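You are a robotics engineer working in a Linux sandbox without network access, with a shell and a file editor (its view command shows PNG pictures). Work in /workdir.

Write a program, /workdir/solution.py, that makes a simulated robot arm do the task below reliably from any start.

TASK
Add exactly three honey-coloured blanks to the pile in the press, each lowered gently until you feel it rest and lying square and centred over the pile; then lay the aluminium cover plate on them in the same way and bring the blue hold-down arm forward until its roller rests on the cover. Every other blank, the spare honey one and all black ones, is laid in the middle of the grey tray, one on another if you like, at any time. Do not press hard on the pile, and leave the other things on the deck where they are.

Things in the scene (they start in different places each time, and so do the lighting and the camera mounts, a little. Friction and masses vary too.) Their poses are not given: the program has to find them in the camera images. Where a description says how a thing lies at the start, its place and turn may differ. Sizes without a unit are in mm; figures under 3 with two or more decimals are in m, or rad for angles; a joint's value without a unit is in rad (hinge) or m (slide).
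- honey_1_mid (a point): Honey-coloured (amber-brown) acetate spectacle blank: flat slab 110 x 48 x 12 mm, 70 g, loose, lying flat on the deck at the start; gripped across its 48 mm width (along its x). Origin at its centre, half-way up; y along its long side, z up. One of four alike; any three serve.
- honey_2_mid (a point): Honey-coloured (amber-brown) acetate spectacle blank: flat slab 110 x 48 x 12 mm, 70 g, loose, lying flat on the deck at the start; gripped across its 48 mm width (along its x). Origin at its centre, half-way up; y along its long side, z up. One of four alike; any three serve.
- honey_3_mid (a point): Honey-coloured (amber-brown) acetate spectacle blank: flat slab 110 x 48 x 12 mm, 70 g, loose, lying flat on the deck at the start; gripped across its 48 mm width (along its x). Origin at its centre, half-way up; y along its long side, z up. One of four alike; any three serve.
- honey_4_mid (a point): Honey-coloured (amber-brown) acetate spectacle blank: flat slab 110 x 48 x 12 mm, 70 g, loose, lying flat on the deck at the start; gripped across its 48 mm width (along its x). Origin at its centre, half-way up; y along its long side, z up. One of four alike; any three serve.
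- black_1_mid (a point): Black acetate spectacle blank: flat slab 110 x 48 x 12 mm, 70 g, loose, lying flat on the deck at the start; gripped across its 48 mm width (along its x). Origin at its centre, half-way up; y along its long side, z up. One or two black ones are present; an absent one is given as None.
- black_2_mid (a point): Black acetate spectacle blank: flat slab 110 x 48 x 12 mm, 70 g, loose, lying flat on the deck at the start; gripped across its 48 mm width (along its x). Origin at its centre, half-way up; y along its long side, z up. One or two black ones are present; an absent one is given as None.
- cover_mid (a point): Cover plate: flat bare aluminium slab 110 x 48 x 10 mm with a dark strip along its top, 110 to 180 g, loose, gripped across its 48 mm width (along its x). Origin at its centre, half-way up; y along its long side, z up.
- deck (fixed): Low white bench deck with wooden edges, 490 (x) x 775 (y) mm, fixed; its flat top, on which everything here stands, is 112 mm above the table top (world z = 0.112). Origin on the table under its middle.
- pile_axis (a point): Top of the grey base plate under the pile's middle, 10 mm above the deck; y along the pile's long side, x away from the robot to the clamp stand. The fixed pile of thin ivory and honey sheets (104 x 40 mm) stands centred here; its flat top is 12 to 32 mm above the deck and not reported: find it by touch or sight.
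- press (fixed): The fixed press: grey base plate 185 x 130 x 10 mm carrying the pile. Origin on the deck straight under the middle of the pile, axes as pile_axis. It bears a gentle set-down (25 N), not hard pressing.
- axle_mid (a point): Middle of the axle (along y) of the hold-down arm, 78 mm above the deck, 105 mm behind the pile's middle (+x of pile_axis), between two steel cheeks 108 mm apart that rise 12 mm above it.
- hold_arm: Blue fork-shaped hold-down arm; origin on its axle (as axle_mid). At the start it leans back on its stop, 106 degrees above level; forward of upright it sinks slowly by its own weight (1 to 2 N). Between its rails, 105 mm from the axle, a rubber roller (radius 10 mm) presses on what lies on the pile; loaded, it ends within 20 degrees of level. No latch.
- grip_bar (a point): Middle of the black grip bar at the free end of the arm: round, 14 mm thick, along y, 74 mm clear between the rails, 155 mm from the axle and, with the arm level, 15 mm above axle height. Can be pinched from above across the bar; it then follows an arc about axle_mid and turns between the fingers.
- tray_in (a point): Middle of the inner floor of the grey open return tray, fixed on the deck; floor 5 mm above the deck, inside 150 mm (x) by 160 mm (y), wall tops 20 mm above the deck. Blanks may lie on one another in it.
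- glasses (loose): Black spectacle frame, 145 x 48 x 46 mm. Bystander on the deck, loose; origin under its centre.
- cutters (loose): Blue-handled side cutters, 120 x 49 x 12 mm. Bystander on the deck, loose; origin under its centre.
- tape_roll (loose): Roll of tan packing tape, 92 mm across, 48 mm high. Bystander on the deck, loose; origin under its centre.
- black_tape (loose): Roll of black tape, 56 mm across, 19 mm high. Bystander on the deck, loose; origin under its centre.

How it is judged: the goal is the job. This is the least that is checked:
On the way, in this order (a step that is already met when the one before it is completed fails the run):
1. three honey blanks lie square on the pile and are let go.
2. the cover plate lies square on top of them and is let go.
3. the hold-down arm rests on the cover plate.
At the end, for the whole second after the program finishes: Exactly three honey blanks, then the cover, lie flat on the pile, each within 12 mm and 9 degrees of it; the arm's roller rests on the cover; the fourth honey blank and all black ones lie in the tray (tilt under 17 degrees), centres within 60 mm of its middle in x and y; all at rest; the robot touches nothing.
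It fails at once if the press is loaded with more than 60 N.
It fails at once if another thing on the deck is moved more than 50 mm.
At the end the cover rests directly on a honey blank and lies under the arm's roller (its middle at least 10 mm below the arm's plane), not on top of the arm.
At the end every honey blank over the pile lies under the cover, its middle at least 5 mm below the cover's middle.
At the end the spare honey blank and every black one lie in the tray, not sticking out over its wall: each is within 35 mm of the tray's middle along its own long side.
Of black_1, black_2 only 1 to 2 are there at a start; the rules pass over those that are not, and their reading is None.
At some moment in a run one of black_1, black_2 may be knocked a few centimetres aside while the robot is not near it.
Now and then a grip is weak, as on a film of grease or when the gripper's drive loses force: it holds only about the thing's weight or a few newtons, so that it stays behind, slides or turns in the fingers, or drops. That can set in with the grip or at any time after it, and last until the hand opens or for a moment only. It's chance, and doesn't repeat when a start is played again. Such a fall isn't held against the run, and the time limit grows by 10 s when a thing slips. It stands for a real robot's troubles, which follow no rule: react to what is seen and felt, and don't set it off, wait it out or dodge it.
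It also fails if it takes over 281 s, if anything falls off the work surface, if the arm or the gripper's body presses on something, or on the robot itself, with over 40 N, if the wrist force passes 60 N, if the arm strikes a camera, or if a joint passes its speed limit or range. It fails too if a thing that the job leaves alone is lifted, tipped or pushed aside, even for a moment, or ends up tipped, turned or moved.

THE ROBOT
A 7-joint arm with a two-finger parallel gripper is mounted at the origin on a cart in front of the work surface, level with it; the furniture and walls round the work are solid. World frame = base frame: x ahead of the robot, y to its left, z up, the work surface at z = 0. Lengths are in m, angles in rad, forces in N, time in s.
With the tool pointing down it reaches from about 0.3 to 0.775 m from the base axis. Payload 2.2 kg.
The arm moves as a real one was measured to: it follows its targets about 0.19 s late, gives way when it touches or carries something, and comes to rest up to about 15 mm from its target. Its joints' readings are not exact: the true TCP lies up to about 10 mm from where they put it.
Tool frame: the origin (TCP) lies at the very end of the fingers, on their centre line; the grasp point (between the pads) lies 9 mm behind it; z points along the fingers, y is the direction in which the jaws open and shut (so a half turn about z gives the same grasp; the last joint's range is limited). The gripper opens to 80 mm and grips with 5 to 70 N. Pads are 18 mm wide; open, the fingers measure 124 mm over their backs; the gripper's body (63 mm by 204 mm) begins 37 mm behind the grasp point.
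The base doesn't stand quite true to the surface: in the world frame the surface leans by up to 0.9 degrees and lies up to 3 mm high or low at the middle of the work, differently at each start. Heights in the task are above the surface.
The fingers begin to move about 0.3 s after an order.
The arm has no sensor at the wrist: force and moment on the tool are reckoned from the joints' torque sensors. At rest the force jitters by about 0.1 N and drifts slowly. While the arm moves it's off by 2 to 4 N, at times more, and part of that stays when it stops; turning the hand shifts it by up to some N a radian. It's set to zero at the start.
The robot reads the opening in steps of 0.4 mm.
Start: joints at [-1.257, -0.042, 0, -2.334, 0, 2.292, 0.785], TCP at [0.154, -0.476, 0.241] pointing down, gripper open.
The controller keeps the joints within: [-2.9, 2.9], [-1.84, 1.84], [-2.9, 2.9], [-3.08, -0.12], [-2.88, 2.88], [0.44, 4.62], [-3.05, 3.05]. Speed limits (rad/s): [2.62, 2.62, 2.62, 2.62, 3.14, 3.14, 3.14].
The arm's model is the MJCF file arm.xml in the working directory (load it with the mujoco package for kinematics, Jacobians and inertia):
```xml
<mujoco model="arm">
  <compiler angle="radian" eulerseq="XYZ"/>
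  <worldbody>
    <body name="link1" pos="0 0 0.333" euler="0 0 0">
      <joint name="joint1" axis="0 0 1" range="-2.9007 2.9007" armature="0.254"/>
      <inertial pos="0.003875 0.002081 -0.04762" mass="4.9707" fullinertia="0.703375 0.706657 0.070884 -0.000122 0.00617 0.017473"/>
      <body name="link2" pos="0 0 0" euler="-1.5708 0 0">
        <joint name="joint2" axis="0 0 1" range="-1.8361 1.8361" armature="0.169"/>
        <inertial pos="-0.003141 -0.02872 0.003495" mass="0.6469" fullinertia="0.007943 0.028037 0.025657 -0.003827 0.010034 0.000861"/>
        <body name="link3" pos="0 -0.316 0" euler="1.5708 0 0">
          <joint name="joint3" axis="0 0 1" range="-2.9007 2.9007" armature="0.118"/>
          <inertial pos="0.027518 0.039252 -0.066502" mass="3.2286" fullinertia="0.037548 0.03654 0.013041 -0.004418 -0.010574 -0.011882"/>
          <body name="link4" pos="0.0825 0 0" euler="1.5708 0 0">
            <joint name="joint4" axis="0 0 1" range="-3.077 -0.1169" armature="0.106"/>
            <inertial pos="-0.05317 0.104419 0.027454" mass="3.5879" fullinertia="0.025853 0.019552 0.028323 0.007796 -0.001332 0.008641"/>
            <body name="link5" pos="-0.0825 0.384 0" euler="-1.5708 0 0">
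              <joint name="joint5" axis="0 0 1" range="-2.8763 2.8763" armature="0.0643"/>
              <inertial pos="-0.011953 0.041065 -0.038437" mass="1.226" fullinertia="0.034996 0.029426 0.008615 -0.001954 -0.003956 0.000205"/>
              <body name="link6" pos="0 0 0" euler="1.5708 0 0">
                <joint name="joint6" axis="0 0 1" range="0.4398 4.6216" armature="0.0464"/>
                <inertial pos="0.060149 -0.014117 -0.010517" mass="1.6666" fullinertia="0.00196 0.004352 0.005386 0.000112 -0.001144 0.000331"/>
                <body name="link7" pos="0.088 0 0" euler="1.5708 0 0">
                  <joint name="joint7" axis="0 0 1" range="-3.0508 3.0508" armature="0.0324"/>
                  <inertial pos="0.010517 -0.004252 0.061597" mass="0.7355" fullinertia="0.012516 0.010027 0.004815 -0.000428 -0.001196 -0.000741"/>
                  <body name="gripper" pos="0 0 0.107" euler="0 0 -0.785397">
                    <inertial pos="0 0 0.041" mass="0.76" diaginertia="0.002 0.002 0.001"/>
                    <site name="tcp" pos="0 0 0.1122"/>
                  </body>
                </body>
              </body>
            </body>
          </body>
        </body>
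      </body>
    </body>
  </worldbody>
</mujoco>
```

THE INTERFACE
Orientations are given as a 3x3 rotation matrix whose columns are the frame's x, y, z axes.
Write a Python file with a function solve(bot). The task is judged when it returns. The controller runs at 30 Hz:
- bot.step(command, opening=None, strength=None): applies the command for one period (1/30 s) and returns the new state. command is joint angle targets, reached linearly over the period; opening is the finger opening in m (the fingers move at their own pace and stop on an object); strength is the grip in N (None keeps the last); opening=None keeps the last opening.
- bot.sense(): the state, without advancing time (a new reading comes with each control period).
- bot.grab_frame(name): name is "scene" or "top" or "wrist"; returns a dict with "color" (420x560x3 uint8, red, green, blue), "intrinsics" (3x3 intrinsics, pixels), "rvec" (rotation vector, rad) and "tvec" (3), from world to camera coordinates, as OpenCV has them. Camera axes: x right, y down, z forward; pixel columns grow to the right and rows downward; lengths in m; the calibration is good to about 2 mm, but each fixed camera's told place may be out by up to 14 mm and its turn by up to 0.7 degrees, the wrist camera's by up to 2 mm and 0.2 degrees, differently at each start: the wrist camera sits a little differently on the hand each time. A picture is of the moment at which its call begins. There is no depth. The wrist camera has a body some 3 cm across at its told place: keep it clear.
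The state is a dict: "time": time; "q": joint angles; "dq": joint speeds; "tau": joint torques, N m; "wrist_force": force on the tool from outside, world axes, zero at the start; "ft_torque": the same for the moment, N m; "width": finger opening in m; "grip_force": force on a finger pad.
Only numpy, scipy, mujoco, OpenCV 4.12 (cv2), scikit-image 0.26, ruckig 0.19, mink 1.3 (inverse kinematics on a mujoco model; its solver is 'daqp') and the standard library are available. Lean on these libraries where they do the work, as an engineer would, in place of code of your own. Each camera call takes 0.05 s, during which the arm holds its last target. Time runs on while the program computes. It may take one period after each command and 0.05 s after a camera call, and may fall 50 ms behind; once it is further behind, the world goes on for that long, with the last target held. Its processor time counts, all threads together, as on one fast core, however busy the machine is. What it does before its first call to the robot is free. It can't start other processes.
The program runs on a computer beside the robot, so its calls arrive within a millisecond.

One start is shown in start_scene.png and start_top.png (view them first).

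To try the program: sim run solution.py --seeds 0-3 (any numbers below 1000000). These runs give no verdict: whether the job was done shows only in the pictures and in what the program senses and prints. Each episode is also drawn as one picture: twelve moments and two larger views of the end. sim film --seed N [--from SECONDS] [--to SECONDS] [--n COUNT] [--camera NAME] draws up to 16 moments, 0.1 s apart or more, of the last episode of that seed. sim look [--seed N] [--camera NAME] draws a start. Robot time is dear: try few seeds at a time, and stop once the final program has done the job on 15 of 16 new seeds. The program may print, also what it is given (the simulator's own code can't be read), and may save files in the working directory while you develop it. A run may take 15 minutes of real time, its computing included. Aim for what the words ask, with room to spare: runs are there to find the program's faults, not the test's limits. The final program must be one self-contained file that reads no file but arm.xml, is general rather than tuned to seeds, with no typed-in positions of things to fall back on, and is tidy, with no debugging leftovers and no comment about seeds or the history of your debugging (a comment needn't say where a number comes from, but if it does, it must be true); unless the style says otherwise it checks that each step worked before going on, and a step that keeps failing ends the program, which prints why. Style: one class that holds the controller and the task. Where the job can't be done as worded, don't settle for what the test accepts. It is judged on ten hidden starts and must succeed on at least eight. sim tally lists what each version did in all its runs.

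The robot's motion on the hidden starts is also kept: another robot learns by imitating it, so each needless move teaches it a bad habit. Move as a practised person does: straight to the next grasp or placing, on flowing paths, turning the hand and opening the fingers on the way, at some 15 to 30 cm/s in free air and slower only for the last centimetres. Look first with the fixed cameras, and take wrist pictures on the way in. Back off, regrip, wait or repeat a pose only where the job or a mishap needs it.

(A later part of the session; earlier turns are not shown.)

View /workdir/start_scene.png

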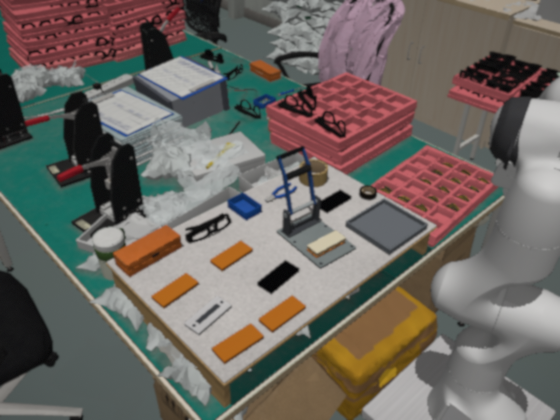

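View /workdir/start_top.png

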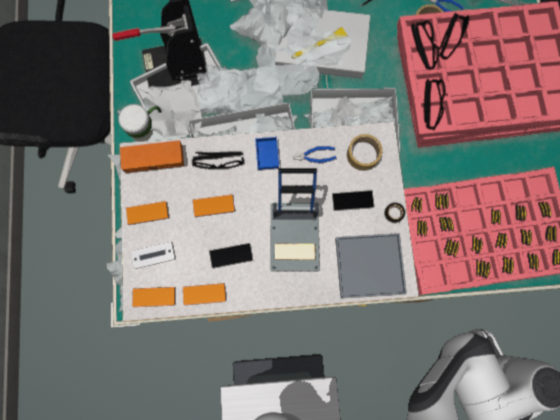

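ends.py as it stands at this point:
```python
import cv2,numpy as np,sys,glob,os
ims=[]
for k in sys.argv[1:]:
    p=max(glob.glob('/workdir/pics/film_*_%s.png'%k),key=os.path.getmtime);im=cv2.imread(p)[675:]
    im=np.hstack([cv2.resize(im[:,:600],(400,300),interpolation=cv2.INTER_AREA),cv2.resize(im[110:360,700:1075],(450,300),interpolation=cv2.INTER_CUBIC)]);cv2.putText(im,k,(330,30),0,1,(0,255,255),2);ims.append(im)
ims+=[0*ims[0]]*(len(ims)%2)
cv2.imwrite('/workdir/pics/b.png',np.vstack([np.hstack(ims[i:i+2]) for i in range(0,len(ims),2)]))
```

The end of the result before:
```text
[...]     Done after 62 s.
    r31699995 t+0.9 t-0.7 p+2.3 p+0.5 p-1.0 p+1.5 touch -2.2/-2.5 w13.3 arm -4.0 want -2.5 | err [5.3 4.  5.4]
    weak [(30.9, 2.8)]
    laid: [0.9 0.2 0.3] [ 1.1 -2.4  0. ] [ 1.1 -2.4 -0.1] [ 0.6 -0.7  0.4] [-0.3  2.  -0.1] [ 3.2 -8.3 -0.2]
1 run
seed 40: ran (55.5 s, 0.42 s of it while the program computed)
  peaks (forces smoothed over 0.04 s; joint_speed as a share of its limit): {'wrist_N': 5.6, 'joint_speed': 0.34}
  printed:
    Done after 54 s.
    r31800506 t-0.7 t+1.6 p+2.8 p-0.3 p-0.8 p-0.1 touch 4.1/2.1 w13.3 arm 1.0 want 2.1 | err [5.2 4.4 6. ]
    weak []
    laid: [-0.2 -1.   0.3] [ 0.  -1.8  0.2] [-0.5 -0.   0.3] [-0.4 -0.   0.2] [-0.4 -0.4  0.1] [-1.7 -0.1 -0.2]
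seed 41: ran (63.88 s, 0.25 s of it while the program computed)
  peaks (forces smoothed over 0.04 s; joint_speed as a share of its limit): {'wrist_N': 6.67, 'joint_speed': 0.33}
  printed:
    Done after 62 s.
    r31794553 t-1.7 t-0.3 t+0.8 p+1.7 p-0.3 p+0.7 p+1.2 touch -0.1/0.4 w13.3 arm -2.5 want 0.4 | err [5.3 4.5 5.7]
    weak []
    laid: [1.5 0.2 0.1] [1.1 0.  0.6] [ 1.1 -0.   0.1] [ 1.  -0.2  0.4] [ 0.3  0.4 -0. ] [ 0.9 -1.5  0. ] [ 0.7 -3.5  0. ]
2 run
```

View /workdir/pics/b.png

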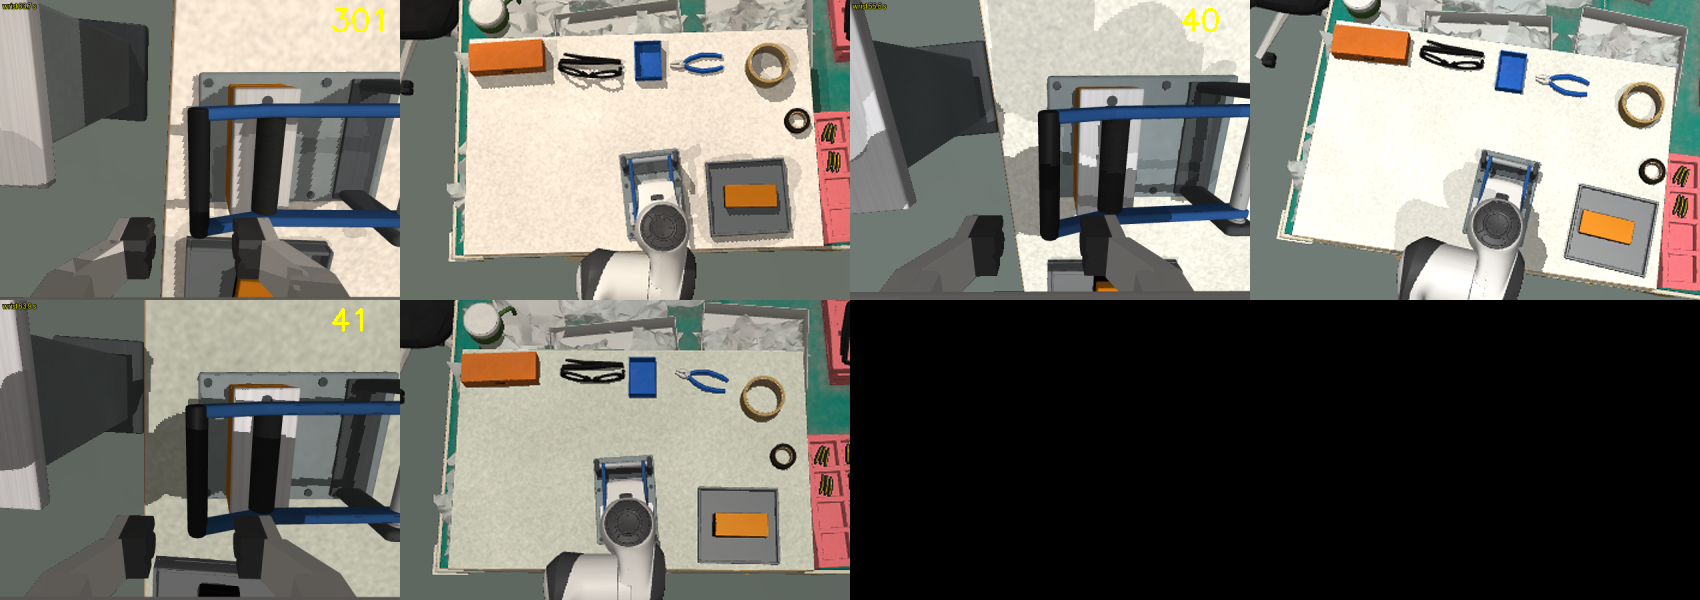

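```bash
cd /workdir && sed -n '/    def corrected/,/# ---.*image processing/p' solution.py; python -m pyflakes solution.py
```

```text
    def corrected(self, pose):
        """A pose from the top camera, less its error: planes fitted to what the wrist camera has measured."""
        if not self.anchors:
            return pose
        places, errors, noises = (np.array(column) for column in zip(*self.anchors.values()))
        terms = np.c_[np.full(len(places), 0.03), 0.012 * (places - pose[:2])] / noises[:, None]
        planes = np.linalg.solve(terms.T @ terms + np.eye(3), terms.T @ (errors / noises[:, None]))
        return pose + np.r_[0.03 * planes[0], 0, 0, 0]

    def in_view(self, thing, whole=True):
        """Whether the wrist camera now has the thing in its picture, or at least the near two thirds of it."""
        half = (0.05, 0.078, 0) if thing is self.press else (0.024, 0.058, 0)
        centre = (0, 0, 0.006)
        if not whole:
            centre, half = (0, 0.02, 0.006), (0.024, 0.036, 0)
        local = to_local(self.hand, to_world(facing(thing.pose, self.hand[3]), corners(centre, half)))
        pixels = project(Record(matrix=self.lens), local)
        return local[:, 2].mean() < -0.015 and np.all((pixels > 8) & (pixels < (552, BODY_ROW)))

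    def looks_down_on(self, thing):
        """Whether the wrist camera is steeply above the thing; from aslant its height and distance get confused."""
        ray = to_world(self.hand, -np.linalg.solve(self.lens[:, :3], self.lens[:, 3])) - thing.pose[:3]
        return np.hypot(*ray[:2]) < 0.63 * ray[2]

    def glance(self, watch, remaining):
        """Take a picture if one of the watched things calls for it; returns whether one was taken."""
        if self.now < self.last_picture + 0.15:
            return False
        for thing in watch:
            distance = np.linalg.norm(self.hand[:3] - thing.pose[:3])
            if thing is self.held:
                wanted, look = thing.looks == 0 and remaining < 0.08, self.look_in_hand
            elif thing is self.tray:
                wanted, look = thing.looks == 0 and distance < 0.3, self.look_in_tray
            elif thing.kind in ("press", "deck"):
                wanted = (not self.held and thing.looks < 2 and self.in_view(thing) and self.looks_down_on(thing)
                          and not any(s.moved and self.near_pile(s) for s in self.slabs))
                look = self.look_at_press
            elif thing.place:
                leaving = np.linalg.norm(self.hand[:2] - thing.pose[:2]) > 0.015
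                wanted, look = not thing.checked and self.in_view(thing, whole=not leaving), self.look_at_laid
            else:
                wanted = (remaining < 0.16 and (thing.looks == 0 or distance < CLOSE_LOOK < thing.range)
                          and (distance < 0.065 or self.in_view(thing)))
                look = self.look_at_loose
            if wanted:
                look(thing)
                return True
        return False

    def update(self, thing, pose):
        """Adopt a pose seen by the wrist camera, and move what it has not seen yet along with it."""
        thing.pose, thing.range = pose, np.linalg.norm(self.hand[:3] - pose[:3])
        thing.looks += 1
        surprise = np.linalg.norm(pose[:3] - self.corrected(thing.surveyed)[:3])
        plausible = surprise < max(0.05 / (1 + len(self.anchors)), 0.015)  # else it has been knocked
        if thing is self.press or plausible and not (thing.tumbled or thing.moved):
            noise = 0.0012 if thing.range < CLOSE_LOOK else 0.003
            self.anchors[id(thing)] = thing.surveyed[:2], pose[:3] - thing.surveyed[:3], noise
        for other in self.slabs + [self.tray, self.press]:
            if other.range == np.inf and not (other.stack or other.tumbled):
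                other.pose = self.corrected(other.surveyed)
        sink = self.corrected(self.press.surveyed)[2] - self.press.pose[2]
        self.press.pose, self.press.floor = raised(self.press.pose, sink), self.press.floor - sink

    def look_at_press(self, press):
        """Measure the pile and its base plate, and take the median of the best-supported fits so far.

        From above the pile's height is uncertain: where it strays from the scene camera's, that is used instead.
        """
        view = self.picture("wrist")
        guesses = [press.pose]
        if not press.fits:
            hits = self.match(view, "pile", raised(press.pose, press.floor), np.array([0.045, 0.045]), [0], 0.002)
            guesses = [raised(hit.pose, -press.floor) for hit in hits[:1]] + guesses
        pile = Record(kind="press", floor=self.pile_height or 0.022)
        for guess, slack in itertools.product(guesses, (0.006, 0)):
            fit = self.fit(view, pile, guess, (0.02, 0.02, 0.005, 0.02, 0, 0, slack), (18, 9, 4, 2))
            if fit and fit.support > 0.7 and abs(fit.floor - pile.floor) < (0.006 if self.pile_height else 0.016):
                press.fits.append(fit)
                good = [f for f in press.fits if f.support > max(g.support for g in press.fits) - 0.1]
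                press.floor = np.median([f.floor for f in good])
                return self.update(press, np.median([f.pose for f in good], axis=0))

    def look_in_tray(self, tray):
        """See from the top camera whether a black blank has been knocked off the stack in the tray."""
        tray.looks += 1
        if not tray.stack or tray.stack[-1].kind != "black":
            return
        slab, top = tray.stack[-1], self.picture("top")
        error = self.corrected(tray.surveyed) - tray.surveyed
        hits = self.match(top, "black", raised(slab.pose - error, 0.006), np.array([0.06, 0.04]),
                          np.linspace(-0.6, 0.6, 7), 0.004)
        if not hits or hits[0].score < 0.65 or not self.unhidden(top, hits[0].pose):
            return
        seen = raised(hits[0].pose + error, -0.006)
        if np.all(abs(to_local(slab.seat, seen[:3])[:2]) < (0.008, 0.012)):
            return
        print(f"{self.now:.1f} s: a black blank has been knocked aside in the tray.")
        tray.stack.pop().pose = seen
        across = to_local(tray.pose, seen[:3])[0]
        if tray.stack and abs(across) > 0.021:
            self.leaning, slab.downhill = slab, np.sign(across)
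            raise Mishap("it no longer lies flat on the other one")
        self.make_do_with(slab)

    def make_do_with(self, slab):
        """Have the next blank laid on one that lies off centre in the tray, or beside it if it is near the wall."""
        across, along, _ = to_local(self.tray.pose, slab.pose[:3])
        self.tray.opening, slab.seat, slab.checked = NARROW_OPENING, slab.pose, True
        if abs(across) < 0.039:
            self.tray.stack.append(slab)
            self.tray.offset = (0.7 * across, 0.7 * along)
        else:
            self.tray.offset = (across - 0.07 * np.sign(across), 0)

    def is_another(self, pose, slab):
        """Whether a pose is that of some other slab of the same kind."""
        return any(np.all(abs(to_local(s.pose, pose[:3])) < (0.015, 0.02, 0.008))
                   and abs(facing(pose, s.pose[3])[3] - s.pose[3]) < 0.2
                   for s in self.slabs if s is not slab and s.kind == slab.kind)

    def fit_loose(self, view, slab, hit):
        """The pose of a slab from a template match, if its outline bears that out.

        A tumbled slab may lie tilted. On one of its own colour its outline does not tell its height; the stack does.
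        """
        guess = compose(hit.pose, [0, 0, -SLAB_HALF[slab.kind][2], 0, 0, 0])
        seats = [self.seat(slab, place) for place in (self.press, self.tray)
                 if place.stack and place.stack[-1].kind == slab.kind
                 and np.all(abs(to_local(place.stack[-1].pose, guess[:3])[:2]) < (0.02, 0.04))]
        level = np.r_[guess[:2], seats[0][2] if seats else guess[2], guess[3], 0, 0]
        fit = self.fit(view, slab, level, (0.01, 0.01, 0 if seats else 0.008, 0.1, 0, 0, 0), (24, 10, 4, 2))
        if slab.tumbled and not seats and (not fit or fit.support < 0.97):
            tilted = self.fit(view, slab, guess, (0.01, 0.01, 0.01, 0.1, 0.1, 0.1, 0), (14, 8, 4, 2))
            if tilted and (not fit or tilted.support > fit.support + 0.05):
                fit = tilted
        sound = fit and fit.support > (0.5 if seats else 0.65) and any(fit.ends)
        return fit if sound and not self.is_another(fit.pose, slab) else None

    def look_at_loose(self, slab):
        view = self.close_up(slab)
        top_face = compose(slab.pose, [0, 0, SLAB_HALF[slab.kind][2], 0, 0, 0])
        for reach, turns in ((0.02, [0]), (0.06, np.linspace(-0.6, 0.6, 7))):
            hits = self.match(view, slab.kind, top_face, np.array([reach, reach]), turns, 0.003)
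            for hit in hits[:2] + [Record(pose=top_face)]:
                if fit := self.fit_loose(view, slab, hit):
                    self.update(slab, fit.pose)
                    return self.judge_in_tray(slab)

    def judge_in_tray(self, slab):
        """A blank that has fallen in the tray is pushed flat if it leans, and left if a regrip cannot better it."""
        across, along, _, yaw, roll, lean = compose(invert(self.tray.pose), self.square_to(slab.pose, 0.0))
        if self.unfinished[1] is not self.tray or abs(across) > 0.055 or abs(along) > 0.03 or abs(yaw) > 0.4:
            return
        if abs(roll) > 0.15 and abs(across) < 0.045:
            self.leaning, slab.downhill = slab, np.sign(roll)
            raise Mishap(f"the {slab.kind} blank leans in the tray")
        if np.hypot(roll, lean) < 0.15 and slab.place is None and (
                slab.kind == "honey" and abs(across) < 0.025 or self.setbacks > 1 or self.hemmed_in(slab)):
            slab.place, self.unfinished = self.tray, None
            if not self.tray.stack:
                self.make_do_with(slab)
            raise Mishap(f"the {slab.kind} blank lies flat in the tray and can stay")

    def search_under_hand(self, slab, ground):
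        view = self.close_up(slab)
        hits = []
        for height in np.arange(0.012, max(self.stack_height(self.press), self.stack_height(self.tray)) + 0.02, 0.014):
            hits += self.match(view, slab.kind, raised(ground, height), np.array([0.11, 0.13]), HALF_TURN, 0.004)[:3]
        hits.sort(key=lambda hit: -hit.score)
        for hit in hits[:8]:
            if hit.score > 0.6 and (fit := self.fit_loose(view, slab, hit)):
                slab.pose, slab.lost = fit.pose, False
                return True
        return False

    def search_from_top(self, slab, least_score):
        top = self.picture("top")
        least_score = 0.82 if slab.kind == "cover" else least_score  # a spectacle frame looks somewhat like its strip
        taken = [s.pose for s in self.slabs if s.kind == slab.kind and (s is not slab or s.range == np.inf)]
        for hit in self.search_deck(top, slab.kind):
            pose = self.corrected(hit.pose)
            if (hit.score > least_score and self.unhidden(top, hit.pose)
                    and all(np.linalg.norm(other[:2] - pose[:2]) > 0.025 for other in taken)):
                slab.pose, slab.lost = pose, False
                return True
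        return False

    @staticmethod
    def unhidden(view, pose):
        pixels = project(view, to_world(pose, corners((0, 0, 0), (0.02, 0.04, 0))))
        return cv2.remap(view.free, pixels[None].astype(np.float32), None, cv2.INTER_NEAREST).mean() > 0.7

    def look_for_knocks(self):
        """Bring the places of the black blanks that still lie on the deck up to date."""
        blacks = [s for s in self.slabs if s.kind == "black" and not (s.moved or s.tumbled)]
        top = self.picture("top") if blacks else None
        for slab in blacks:
            hits = self.match(top, "black", raised(slab.surveyed, 0.006), np.array([0.07, 0.07]),
                              np.linspace(-0.8, 0.8, 9), 0.005)
            hits = [h for h in hits if h.score > 0.8 and self.unhidden(top, h.pose)
                    and not self.is_another(self.corrected(raised(h.pose, -0.006)), slab)]
            if hits:
                seen = self.new_thing(top, "black", raised(hits[0].pose, -0.006)).pose
                if np.any(abs(seen - slab.surveyed) > (0.006, 0.006, 1, 0.1, 1, 1)):
                    print(f"{self.now:.1f} s: a black blank has been knocked aside.")
                    slab.surveyed, slab.pose = seen, self.corrected(seen)

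    def best_fit(self, view, slab, guesses, slack, windows):
        """The best fit from the expected pose or, if they match an end of the slab, from the other guesses."""
        best = None
        for number, guess in enumerate(guesses):
            fit = self.fit(view, slab, guess, slack, windows)
            if fit and (fit.ends[0] if fit.ends else number == 0):
                if fit.support > (best.support + 0.05 if best else 0.6):
                    best = fit
            if best and best.support > 0.75:
                break
        return best

    def look_in_hand(self, slab, fussy=True):
        """See whether the held slab has slid or turned in the fingers; if `fussy`, a large turn stops the move."""
        view = self.close_up(slab)
        slab.looks += 1
        slips = [(0, turn) for turn in (0, -0.2, 0.2, -0.45, 0.45, -0.7, 0.7)]
        slips += [(slide, 0) for slide in (-0.012, 0.012, -0.024, 0.024)]
        guesses = (compose(view.hand, slab.in_hand + [0, slide, 0, 0, 0, turn]) for slide, turn in slips)
        if best := self.best_fit(view, slab, guesses, (0.002, 0.008, 0.004, 0.01, 0, 0.1, 0), (20, 8, 2)):
            seen = compose(invert(view.hand), best.pose) * [0, 1, 1, 0, 0, 1]
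            change = abs(seen - slab.in_hand)
            if np.any(change > (1, 0.003, 0.003, 1, 1, 0.06)):
                slab.in_hand = seen
                if fussy and np.any(change > (1, 0.008, 1, 1, 1, 0.12)):
                    raise Mishap(f"the {slab.kind} slab has shifted in the fingers")

    def look_at_laid(self, slab):
        """Check that the slab last laid lies where it should; if not, it is laid again."""
        view, place = self.close_up(slab), slab.place
        shifts = (0, 0), (-0.01, 0), (0.01, 0), (0, -0.012), (0, 0.012), (-0.02, 0), (0.02, 0)
        guesses = (compose(slab.seat, (*shift, 0, 0, 0, 0)) for shift in shifts)
        fit = self.best_fit(view, slab, guesses, (0.01, 0.01, 0.003, 0.1, 0, 0, 0), (16, 6, 6))
        slab.looks += 1
        if fit and not self.is_another(fit.pose, slab):
            slab.pose = fit.pose
            limits = (0.007, 0.007, 0.007, 0.08) if place is self.press else (0.012, 0.015, 0.008, 0.25)
            slab.checked = np.all(abs(compose(invert(slab.seat), fit.pose)[:4]) < limits)
        elif slab.looks < 2:
            return
        else:
            slab.lost = True
        if not slab.checked:
            place.stack.pop()
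            slab.place, slab.tumbled, self.unfinished = None, True, (slab, place)
            raise Mishap(f"the {slab.kind} slab does not lie square in the {place.kind}")
        self.setbacks = 0

    def see_arm_angle(self):
        """The angle at which the hold-down arm's rails best cover blue in the wrist and scene pictures."""
        angles = np.radians(np.arange(-20, 108, 0.5))
        rails = on_arm(angles[:, None, None], np.linspace(0.02, 0.12, 15)[:, None], 0.007, np.array([-0.042, 0.042]))
        score = 0
        for name, weight, press in (("wrist", 1, self.press.pose),
                                    ("scene", 3, self.press.surveyed + self.scene_offset)):
            view = self.picture(name)
            red, green, blue = np.moveaxis(view.color.astype(np.float32), -1, 0)
            blueness = weight * np.clip((blue - red) / (red + green + blue + 40) - 0.08, 0, 0.15)
            points = to_world(press, rails.reshape(-1, 3))
            pixels = project(view, points).astype(np.float32)
            pixels[points[:, 2] > view.eye[2] - 0.02] = -1
            score += cv2.remap(cv2.GaussianBlur(blueness, (0, 0), 1), pixels.reshape(len(angles), -1, 2), None,
                               cv2.INTER_LINEAR).mean(axis=1)
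        return angles[np.argmax(gaussian_filter1d(score, 2))]

    # ---------------------------------------------------------------- image processing
```

```bash
cd /workdir && md5sum solution.py && sim run solution.py --seeds 400-405 | grep -v drawn; python ends.py 400 401 402 403 404 405
```

View /workdir/pics/b.png

```text
52b50bbb0dc79d4b1f4258f712bb1bc4  solution.py
seed 400: ran (61.8 s, 0.3 s of it while the program computed)
  peaks (forces smoothed over 0.04 s; joint_speed as a share of its limit): {'wrist_N': 5.68, 'joint_speed': 0.32}
  printed:
    Done after 60 s.
seed 401: ran (60.19 s, 0.51 s of it while the program computed)
  peaks (forces smoothed over 0.04 s; joint_speed as a share of its limit): {'wrist_N': 7.9, 'joint_speed': 0.4}
  printed:
    5.9 s: the black slab slipped out of the fingers.
    Done after 59 s.
seed 402: ran (64.51 s, 0.51 s of it while the program computed)
  peaks (forces smoothed over 0.04 s; joint_speed as a share of its limit): {'wrist_N': 9.08, 'joint_speed': 0.43}
  printed:
    Done after 63 s.
seed 403: ran (63.12 s, 0.38 s of it while the program computed)
  peaks (forces smoothed over 0.04 s; joint_speed as a share of its limit): {'wrist_N': 6.31, 'joint_speed': 0.31}
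  printed:
    10.2 s: a black blank has been knocked aside.
    Done after 62 s.
seed 404: ran (53.93 s, 0.34 s of it while the program computed)
  peaks (forces smoothed over 0.04 s; joint_speed as a share of its limit): {'wrist_N': 9.13, 'joint_speed': 0.33}
  printed:
    Done after 53 s.
seed 405: ran (56.28 s, 0.32 s of it while the program computed)
  peaks (forces smoothed over 0.04 s; joint_speed as a share of its limit): {'wrist_N': 7.69, 'joint_speed': 0.31}
  printed:
    Done after 55 s.
6 run
```

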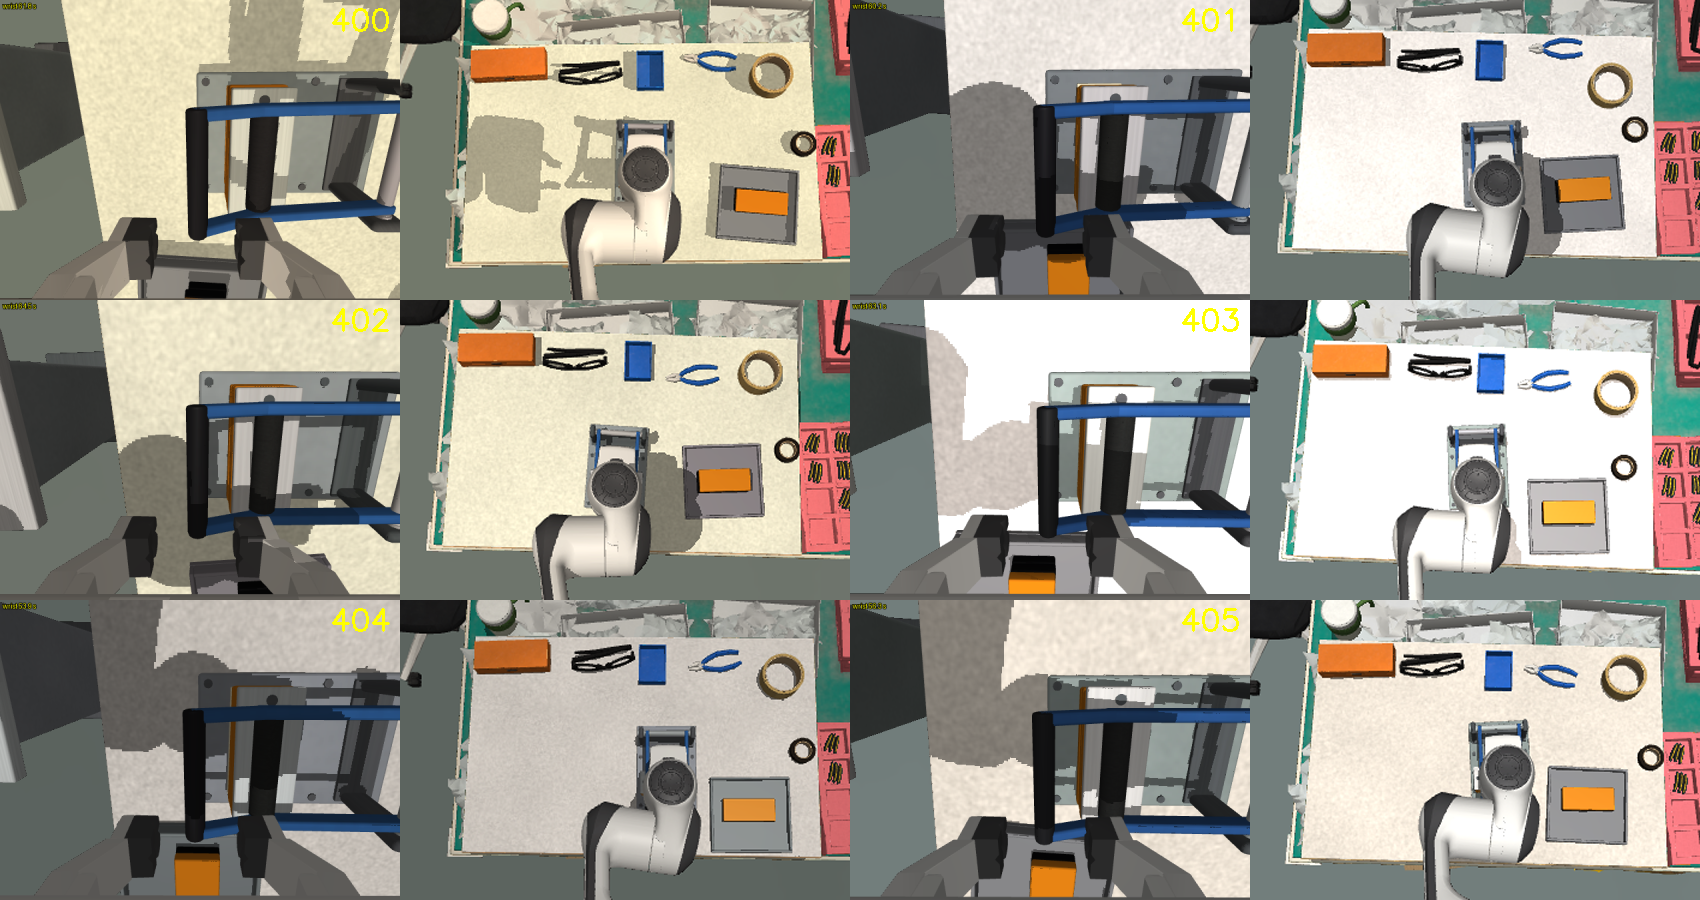

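```bash
cd /workdir && sim run solution.py --seeds 406-410 | grep -v drawn; python ends.py 406 407 408 409 410
```

View /workdir/pics/b.png

```text
seed 406: ran (61.81 s, 0.53 s of it while the program computed)
  peaks (forces smoothed over 0.04 s; joint_speed as a share of its limit): {'wrist_N': 8.41, 'joint_speed': 0.31}
  printed:
    30.8 s: the honey slab slipped out of the fingers.
    Done after 61 s.
seed 407: ran (55.58 s, 0.33 s of it while the program computed)
  peaks (forces smoothed over 0.04 s; joint_speed as a share of its limit): {'wrist_N': 6.93, 'joint_speed': 0.32}
  printed:
    Done after 54 s.
seed 408: ran (54.41 s, 0.41 s of it while the program computed)
  peaks (forces smoothed over 0.04 s; joint_speed as a share of its limit): {'wrist_N': 7.4, 'joint_speed': 0.45}
  printed:
    Done after 53 s.
seed 409: ran (59.68 s, 0.55 s of it while the program computed)
  peaks (forces smoothed over 0.04 s; joint_speed as a share of its limit): {'wrist_N': 8.13, 'joint_speed': 0.33}
  printed:
    Done after 58 s.
seed 410: ran (59.56 s, 0.51 s of it while the program computed)
  peaks (forces smoothed over 0.04 s; joint_speed as a share of its limit): {'wrist_N': 6.42, 'joint_speed': 0.31}
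  printed:
    43.0 s: the cover slab slipped out of the fingers.
    Done after 58 s.
5 run
```

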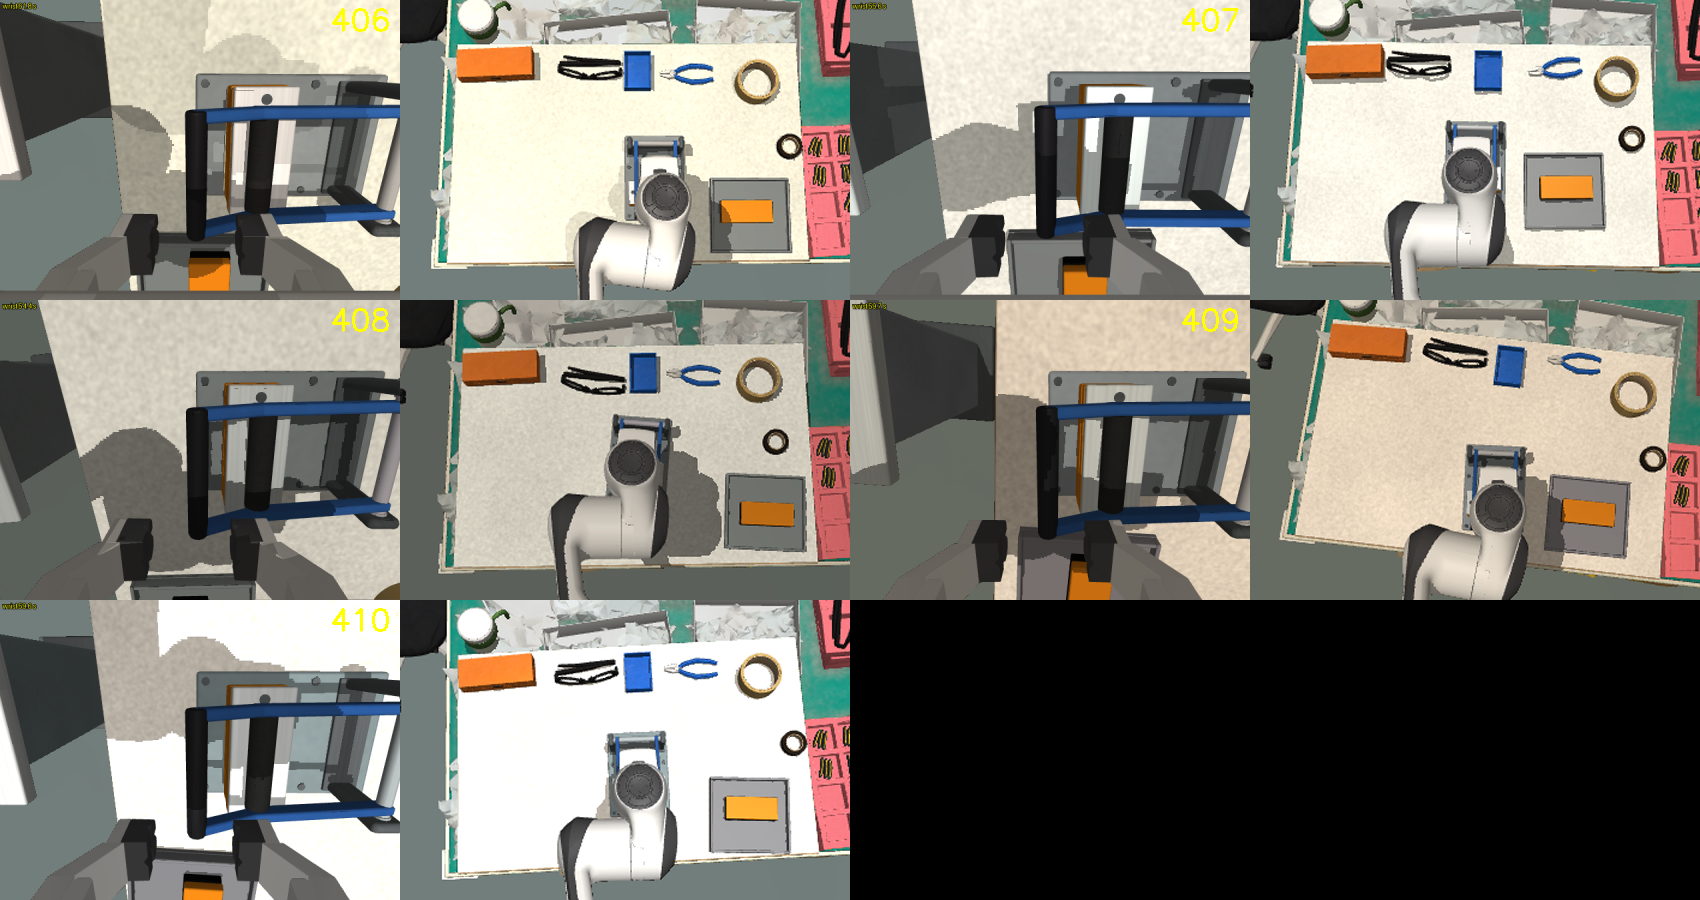

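```bash
cd /workdir && sim run solution.py --seeds 411-415 | grep -v drawn; python ends.py 411 412 413 414 415; md5sum solution.py; sim tally | tail -22
```

View /workdir/pics/b.png

```text
seed 411: ran (54.8 s, 0.45 s of it while the program computed)
  peaks (forces smoothed over 0.04 s; joint_speed as a share of its limit): {'wrist_N': 7.01, 'joint_speed': 0.31}
  printed:
    Done after 54 s.
seed 412: ran (55.91 s, 0.39 s of it while the program computed)
  peaks (forces smoothed over 0.04 s; joint_speed as a share of its limit): {'wrist_N': 7.58, 'joint_speed': 0.41}
  printed:
    14.1 s: a black blank has been knocked aside in the tray.
    Done after 55 s.
seed 413: ran (54.68 s, 0.36 s of it while the program computed)
  peaks (forces smoothed over 0.04 s; joint_speed as a share of its limit): {'wrist_N': 7.13, 'joint_speed': 0.38}
  printed:
    Done after 53 s.
seed 414: ran (64.12 s, 0.57 s of it while the program computed)
  peaks (forces smoothed over 0.04 s; joint_speed as a share of its limit): {'wrist_N': 6.66, 'joint_speed': 0.31}
  printed:
    Done after 63 s.
seed 415: ran (64.56 s, 0.51 s of it while the program computed)
  peaks (forces smoothed over 0.04 s; joint_speed as a share of its limit): {'wrist_N': 6.8, 'joint_speed': 0.35}
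  printed:
    Done after 63 s.
5 run
52b50bbb0dc79d4b1f4258f712bb1bc4  solution.py
versions 1-15: 84 runs
version 16, fault.py: 2 runs, on seeds 36-37; peak wrist force 9 N, highest fall 29 mm, largest shift of a thing to be left alone 1 mm
version 17, fault.py: 2 runs, on seeds 37-38; peak wrist force 6 N, highest fall 33 mm, largest shift of a thing to be left alone 0 mm
version 18, fault.py: 2 runs, on seeds 37,39; peak wrist force 9 N, highest fall 28 mm, largest shift of a thing to be left alone 0 mm
version 19, solution.py: 10 runs, on seeds 200-209; peak wrist force 10 N, highest fall 1 mm, largest shift of a thing to be left alone 0 mm
version 20, dev.py: 1 runs, on seeds 206; peak wrist force 7 N, highest fall 0 mm, largest shift of a thing to be left alone 0 mm
version 21, dev.py: 2 runs, on seeds 30,206; peak wrist force 2 N, highest fall 0 mm, largest shift of a thing to be left alone 0 mm
version 22, dev.py: 3 runs, on seeds 30,206,301; peak wrist force 55 N, highest fall 0 mm, largest shift of a thing to be left alone 0 mm
version 23, solution.py: 6 runs, on seeds 300-305; peak wrist force 51 N, highest fall 0 mm, largest shift of a thing to be left alone 0 mm
version 24, fault.py: 1 runs, on seeds 301; peak wrist force 6 N, highest fall 21 mm, largest shift of a thing to be left alone 0 mm
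version 25, fault.py: 1 runs, on seeds 301; peak wrist force 7 N, highest fall 0 mm, largest shift of a thing to be left alone 0 mm
version 26, dev.py: 2 runs, on seeds 40-41; peak wrist force 7 N, highest fall 0 mm, largest shift of a thing to be left alone 0 mm
version 27, solution.py as it stands: 16 runs, on seeds 400-415; peak wrist force 9 N, highest fall 0 mm, largest shift of a thing to be left alone 0 mm
```

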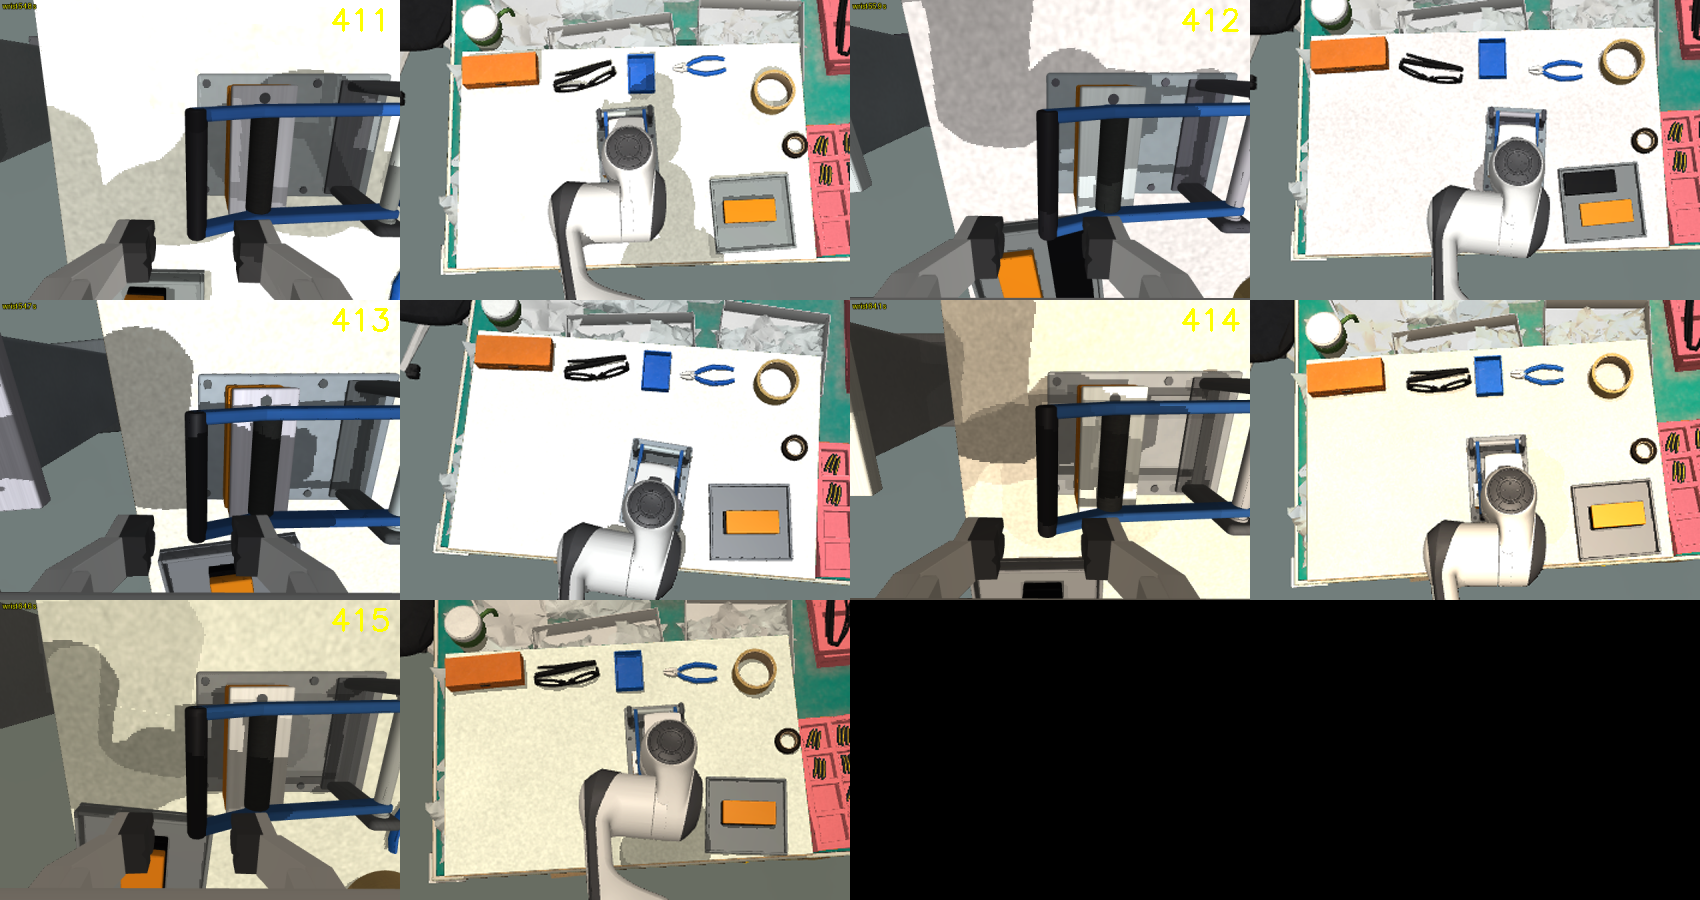

